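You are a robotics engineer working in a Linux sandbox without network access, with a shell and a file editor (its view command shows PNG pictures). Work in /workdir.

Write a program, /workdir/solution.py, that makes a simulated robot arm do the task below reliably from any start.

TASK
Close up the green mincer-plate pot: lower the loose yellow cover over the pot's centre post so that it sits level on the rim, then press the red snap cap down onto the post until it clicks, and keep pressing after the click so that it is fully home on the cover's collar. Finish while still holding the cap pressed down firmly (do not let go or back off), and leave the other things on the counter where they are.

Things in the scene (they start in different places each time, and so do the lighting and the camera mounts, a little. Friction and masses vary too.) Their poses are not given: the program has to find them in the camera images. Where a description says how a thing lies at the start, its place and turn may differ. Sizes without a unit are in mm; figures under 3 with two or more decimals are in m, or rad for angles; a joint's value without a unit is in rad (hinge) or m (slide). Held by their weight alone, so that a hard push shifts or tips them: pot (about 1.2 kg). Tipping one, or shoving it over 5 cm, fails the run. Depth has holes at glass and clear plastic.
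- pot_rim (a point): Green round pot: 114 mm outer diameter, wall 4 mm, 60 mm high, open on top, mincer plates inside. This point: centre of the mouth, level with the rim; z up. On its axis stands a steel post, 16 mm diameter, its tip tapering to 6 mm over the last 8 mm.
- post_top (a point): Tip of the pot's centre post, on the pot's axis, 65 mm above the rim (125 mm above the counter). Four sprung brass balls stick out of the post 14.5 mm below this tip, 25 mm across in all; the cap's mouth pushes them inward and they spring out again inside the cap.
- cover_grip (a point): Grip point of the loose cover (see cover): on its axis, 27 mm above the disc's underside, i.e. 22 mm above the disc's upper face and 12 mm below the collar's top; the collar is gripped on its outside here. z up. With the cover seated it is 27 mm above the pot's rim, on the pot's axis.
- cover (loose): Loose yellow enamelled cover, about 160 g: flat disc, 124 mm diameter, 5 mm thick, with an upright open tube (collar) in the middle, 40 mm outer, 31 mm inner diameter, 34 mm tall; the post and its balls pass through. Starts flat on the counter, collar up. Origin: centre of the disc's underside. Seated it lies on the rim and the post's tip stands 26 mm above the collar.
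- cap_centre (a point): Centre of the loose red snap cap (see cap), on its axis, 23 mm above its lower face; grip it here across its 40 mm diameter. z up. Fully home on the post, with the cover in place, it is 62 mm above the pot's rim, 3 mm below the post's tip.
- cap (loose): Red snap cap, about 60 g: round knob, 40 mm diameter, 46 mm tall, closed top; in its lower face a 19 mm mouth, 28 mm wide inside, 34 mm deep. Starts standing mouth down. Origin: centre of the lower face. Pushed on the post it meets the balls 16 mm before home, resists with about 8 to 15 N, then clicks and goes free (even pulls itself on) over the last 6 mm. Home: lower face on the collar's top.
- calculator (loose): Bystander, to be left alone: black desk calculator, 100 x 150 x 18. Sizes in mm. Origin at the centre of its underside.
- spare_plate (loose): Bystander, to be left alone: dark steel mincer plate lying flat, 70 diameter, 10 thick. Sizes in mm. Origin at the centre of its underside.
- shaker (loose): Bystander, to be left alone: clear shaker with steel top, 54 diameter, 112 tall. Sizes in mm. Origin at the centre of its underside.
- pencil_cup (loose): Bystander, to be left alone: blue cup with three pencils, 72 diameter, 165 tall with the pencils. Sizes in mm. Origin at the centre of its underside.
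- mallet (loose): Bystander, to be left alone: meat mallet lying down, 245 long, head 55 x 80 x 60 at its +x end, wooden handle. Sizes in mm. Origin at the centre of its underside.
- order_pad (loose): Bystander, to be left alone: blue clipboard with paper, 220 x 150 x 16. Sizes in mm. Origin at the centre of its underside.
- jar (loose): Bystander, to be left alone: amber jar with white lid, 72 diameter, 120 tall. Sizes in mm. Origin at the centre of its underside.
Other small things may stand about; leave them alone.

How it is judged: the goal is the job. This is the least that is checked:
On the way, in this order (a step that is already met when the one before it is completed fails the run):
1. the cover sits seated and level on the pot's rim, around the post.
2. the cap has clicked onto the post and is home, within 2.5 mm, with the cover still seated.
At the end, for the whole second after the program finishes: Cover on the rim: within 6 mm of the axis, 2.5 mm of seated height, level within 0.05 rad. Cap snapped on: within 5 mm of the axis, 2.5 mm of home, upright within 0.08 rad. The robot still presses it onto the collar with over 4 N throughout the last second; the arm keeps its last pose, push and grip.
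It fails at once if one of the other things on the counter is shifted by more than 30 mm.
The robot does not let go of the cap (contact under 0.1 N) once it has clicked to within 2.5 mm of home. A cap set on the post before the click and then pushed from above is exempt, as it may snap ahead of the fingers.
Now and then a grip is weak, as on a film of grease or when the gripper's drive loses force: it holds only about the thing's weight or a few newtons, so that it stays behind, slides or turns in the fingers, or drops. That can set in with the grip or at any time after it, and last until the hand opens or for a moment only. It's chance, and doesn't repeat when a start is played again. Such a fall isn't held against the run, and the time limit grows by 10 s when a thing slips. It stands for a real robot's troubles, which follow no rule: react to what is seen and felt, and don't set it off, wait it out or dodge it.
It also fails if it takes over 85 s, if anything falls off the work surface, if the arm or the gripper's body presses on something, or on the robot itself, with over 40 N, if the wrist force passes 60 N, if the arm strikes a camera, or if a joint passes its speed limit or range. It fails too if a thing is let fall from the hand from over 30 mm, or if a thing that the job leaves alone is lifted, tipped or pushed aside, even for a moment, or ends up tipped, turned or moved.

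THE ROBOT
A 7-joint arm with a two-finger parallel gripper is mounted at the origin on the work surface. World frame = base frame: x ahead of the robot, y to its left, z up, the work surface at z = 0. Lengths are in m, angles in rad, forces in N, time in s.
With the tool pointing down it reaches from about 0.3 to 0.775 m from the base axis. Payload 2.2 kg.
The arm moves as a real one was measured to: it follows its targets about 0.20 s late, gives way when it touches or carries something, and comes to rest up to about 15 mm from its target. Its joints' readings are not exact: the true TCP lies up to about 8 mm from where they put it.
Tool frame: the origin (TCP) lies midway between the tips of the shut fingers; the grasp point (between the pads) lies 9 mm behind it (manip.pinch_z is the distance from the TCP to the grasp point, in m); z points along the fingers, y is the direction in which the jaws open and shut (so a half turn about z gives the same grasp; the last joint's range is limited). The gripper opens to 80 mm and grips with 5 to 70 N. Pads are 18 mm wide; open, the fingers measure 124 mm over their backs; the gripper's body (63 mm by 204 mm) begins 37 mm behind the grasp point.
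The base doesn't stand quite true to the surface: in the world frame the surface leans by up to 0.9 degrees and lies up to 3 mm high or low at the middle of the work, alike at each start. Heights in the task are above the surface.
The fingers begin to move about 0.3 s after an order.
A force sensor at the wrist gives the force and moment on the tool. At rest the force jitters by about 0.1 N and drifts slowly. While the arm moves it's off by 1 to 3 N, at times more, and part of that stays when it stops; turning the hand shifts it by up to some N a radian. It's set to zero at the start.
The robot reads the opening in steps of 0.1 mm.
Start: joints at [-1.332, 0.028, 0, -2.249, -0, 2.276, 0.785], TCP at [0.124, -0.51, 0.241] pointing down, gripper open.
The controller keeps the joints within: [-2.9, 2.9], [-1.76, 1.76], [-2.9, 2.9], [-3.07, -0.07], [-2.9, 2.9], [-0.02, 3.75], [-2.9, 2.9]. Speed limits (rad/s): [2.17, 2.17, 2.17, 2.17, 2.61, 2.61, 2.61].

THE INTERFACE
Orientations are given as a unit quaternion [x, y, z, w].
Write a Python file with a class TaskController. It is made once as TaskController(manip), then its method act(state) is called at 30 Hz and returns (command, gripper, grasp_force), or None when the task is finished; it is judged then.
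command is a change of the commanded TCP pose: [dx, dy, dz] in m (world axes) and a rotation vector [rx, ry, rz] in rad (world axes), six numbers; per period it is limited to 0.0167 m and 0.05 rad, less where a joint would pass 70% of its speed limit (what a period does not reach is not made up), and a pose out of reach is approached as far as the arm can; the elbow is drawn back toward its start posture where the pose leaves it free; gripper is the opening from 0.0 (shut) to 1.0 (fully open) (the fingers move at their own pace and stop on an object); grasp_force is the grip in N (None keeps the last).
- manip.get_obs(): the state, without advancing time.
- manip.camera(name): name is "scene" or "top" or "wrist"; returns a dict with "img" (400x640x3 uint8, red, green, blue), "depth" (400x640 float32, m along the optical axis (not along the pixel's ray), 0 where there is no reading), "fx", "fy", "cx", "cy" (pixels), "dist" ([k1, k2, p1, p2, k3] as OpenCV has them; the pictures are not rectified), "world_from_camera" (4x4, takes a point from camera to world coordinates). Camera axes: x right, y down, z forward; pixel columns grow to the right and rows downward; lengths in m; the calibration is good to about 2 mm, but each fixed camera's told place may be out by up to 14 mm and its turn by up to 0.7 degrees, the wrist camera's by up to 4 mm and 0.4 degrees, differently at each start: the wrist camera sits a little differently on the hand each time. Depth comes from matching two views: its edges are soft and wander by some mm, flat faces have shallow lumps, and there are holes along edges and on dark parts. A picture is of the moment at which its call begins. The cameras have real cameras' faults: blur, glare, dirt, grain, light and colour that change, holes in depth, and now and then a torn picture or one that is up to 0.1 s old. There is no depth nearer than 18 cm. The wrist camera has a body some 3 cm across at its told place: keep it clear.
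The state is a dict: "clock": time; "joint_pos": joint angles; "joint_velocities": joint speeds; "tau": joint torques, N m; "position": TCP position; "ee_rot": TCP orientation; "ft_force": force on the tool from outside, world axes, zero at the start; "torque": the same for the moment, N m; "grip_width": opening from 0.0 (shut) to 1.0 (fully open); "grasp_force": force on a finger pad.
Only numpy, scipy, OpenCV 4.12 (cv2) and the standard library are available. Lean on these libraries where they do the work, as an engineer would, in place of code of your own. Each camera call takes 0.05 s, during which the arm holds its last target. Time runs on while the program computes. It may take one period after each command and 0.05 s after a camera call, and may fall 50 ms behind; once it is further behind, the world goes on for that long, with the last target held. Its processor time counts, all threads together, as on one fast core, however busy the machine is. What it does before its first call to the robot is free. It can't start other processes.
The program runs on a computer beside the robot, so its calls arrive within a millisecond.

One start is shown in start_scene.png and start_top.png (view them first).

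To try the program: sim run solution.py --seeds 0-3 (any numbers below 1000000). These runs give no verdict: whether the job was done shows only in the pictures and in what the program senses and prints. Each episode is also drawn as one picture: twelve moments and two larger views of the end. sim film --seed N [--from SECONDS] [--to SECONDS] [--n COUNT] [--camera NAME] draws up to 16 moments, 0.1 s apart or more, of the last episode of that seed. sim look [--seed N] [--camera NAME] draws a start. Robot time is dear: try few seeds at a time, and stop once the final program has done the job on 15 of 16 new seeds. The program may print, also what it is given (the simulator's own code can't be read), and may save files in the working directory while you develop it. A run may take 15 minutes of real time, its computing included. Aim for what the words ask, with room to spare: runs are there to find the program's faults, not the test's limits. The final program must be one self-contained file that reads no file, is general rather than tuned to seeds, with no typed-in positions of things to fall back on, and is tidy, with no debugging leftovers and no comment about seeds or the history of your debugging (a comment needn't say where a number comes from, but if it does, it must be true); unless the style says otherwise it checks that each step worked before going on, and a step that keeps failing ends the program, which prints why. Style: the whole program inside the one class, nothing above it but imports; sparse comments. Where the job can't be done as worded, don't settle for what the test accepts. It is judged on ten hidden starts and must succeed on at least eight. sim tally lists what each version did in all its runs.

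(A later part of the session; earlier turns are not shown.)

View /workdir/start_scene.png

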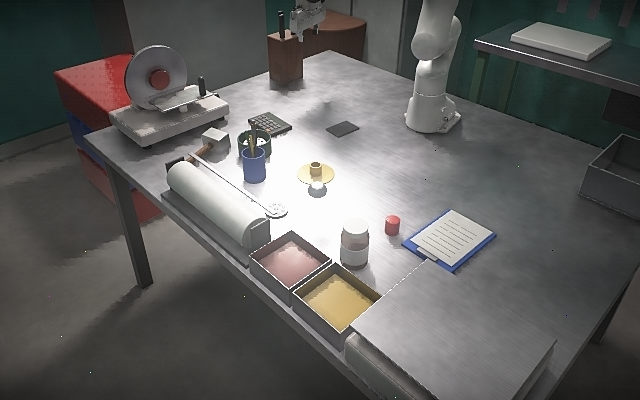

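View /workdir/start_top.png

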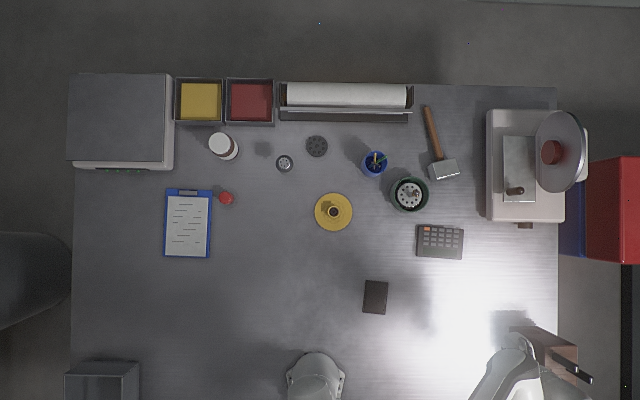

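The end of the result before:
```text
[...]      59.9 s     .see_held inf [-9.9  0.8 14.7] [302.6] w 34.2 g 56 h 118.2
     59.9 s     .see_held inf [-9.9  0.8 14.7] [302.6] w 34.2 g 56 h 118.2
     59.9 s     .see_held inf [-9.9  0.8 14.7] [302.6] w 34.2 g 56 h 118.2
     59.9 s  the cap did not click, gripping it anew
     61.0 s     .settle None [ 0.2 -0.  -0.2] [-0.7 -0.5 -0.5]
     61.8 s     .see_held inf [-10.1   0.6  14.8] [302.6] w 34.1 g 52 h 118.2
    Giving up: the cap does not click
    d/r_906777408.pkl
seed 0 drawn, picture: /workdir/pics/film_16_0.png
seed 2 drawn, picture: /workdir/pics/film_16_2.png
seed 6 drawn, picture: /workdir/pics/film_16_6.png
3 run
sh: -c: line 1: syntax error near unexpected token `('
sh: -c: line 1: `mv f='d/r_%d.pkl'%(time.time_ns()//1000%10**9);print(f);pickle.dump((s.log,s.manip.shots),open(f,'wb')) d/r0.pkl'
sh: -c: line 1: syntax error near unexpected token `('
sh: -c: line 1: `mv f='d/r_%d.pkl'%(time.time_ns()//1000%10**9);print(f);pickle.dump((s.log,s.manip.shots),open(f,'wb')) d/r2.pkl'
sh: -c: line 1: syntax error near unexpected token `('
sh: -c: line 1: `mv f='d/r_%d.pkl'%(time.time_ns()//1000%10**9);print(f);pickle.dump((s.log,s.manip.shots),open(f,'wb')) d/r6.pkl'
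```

```bash
cd /workdir; ls -la d | grep r_; rm d/r_*; sim film --seed 0 --from 40 --to 48.6 --n 12 --camera wrist; sim film --seed 2 --from 39 --to 46.6 --n 12 --camera wrist
```

```text
picture: /workdir/pics/part_0_0.png
picture: /workdir/pics/part_1_2.png
rm: cannot remove 'd/r_*': No such file or directory
```

View /workdir/pics/part_0_0.png

View /workdir/pics/part_1_2.png

```bash
cd /workdir; ls -la d
```

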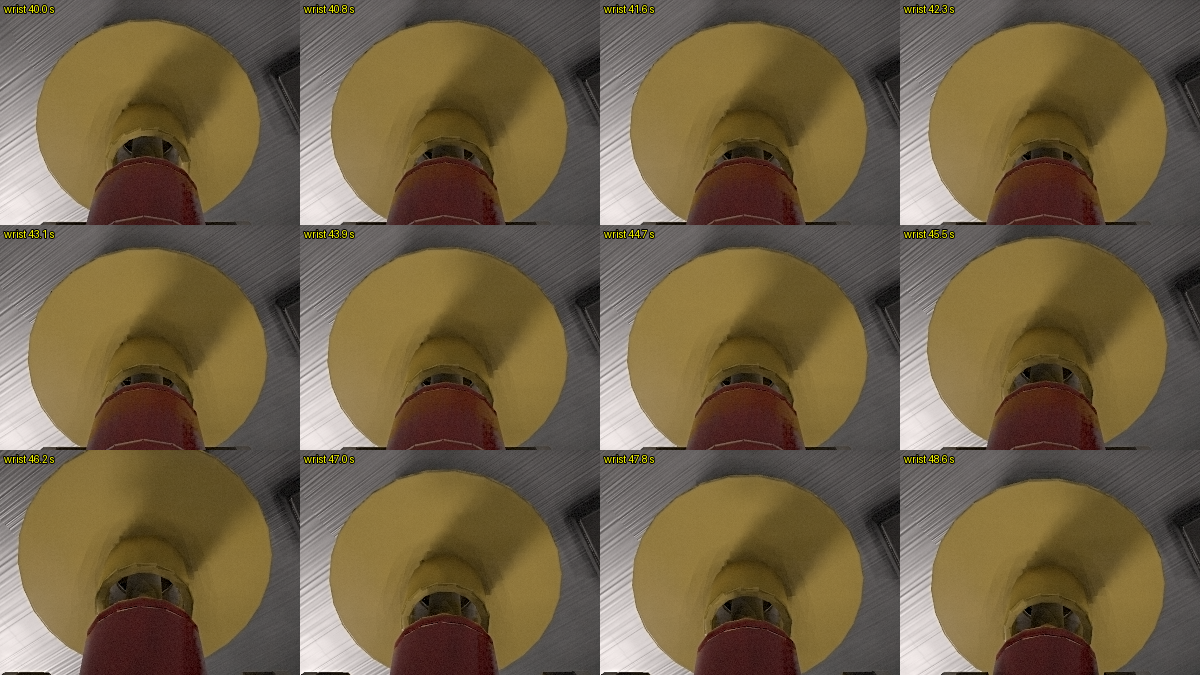

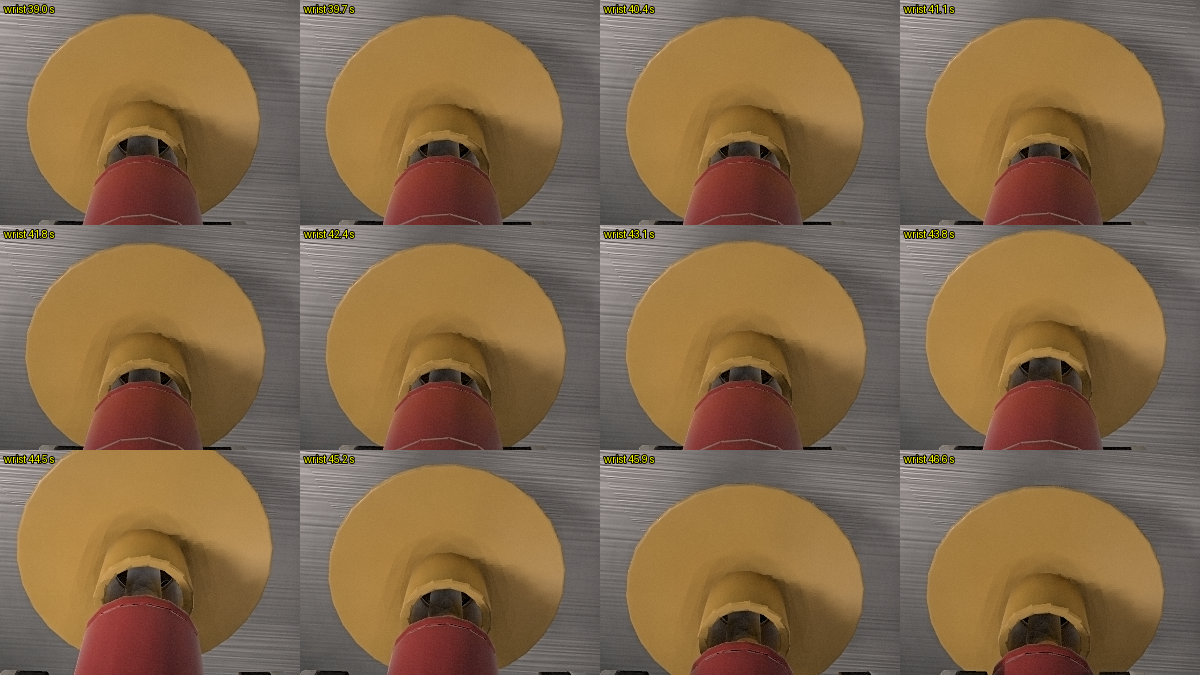

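```text
total 348504
drwxr-xr-x 2 agent agent     4096 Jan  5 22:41 .
drwxr-xr-x 4 agent agent     4096 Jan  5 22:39 ..
-rw-r--r-- 1 agent agent 13203654 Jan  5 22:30 e0.pkl
-rw-r--r-- 1 agent agent 13254308 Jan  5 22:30 e2.pkl
-rw-r--r-- 1 agent agent 67108864 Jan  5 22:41 r0.pkl
-rw-r--r-- 1 agent agent 67108864 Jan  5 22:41 r2.pkl
-rw-r--r-- 1 agent agent 67108864 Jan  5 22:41 r6.pkl
-rw-r--r-- 1 agent agent 16132321 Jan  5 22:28 s0.pkl
-rw-r--r-- 1 agent agent 16132321 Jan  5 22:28 s1.pkl
-rw-r--r-- 1 agent agent 16132321 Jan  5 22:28 s2.pkl
-rw-r--r-- 1 agent agent 16132321 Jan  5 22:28 s3.pkl
-rw-r--r-- 1 agent agent 16132321 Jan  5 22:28 s4.pkl
-rw-r--r-- 1 agent agent 16132321 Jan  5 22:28 s5.pkl
-rw-r--r-- 1 agent agent 16132321 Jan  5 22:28 s6.pkl
-rw-r--r-- 1 agent agent 16132321 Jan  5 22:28 s7.pkl
```

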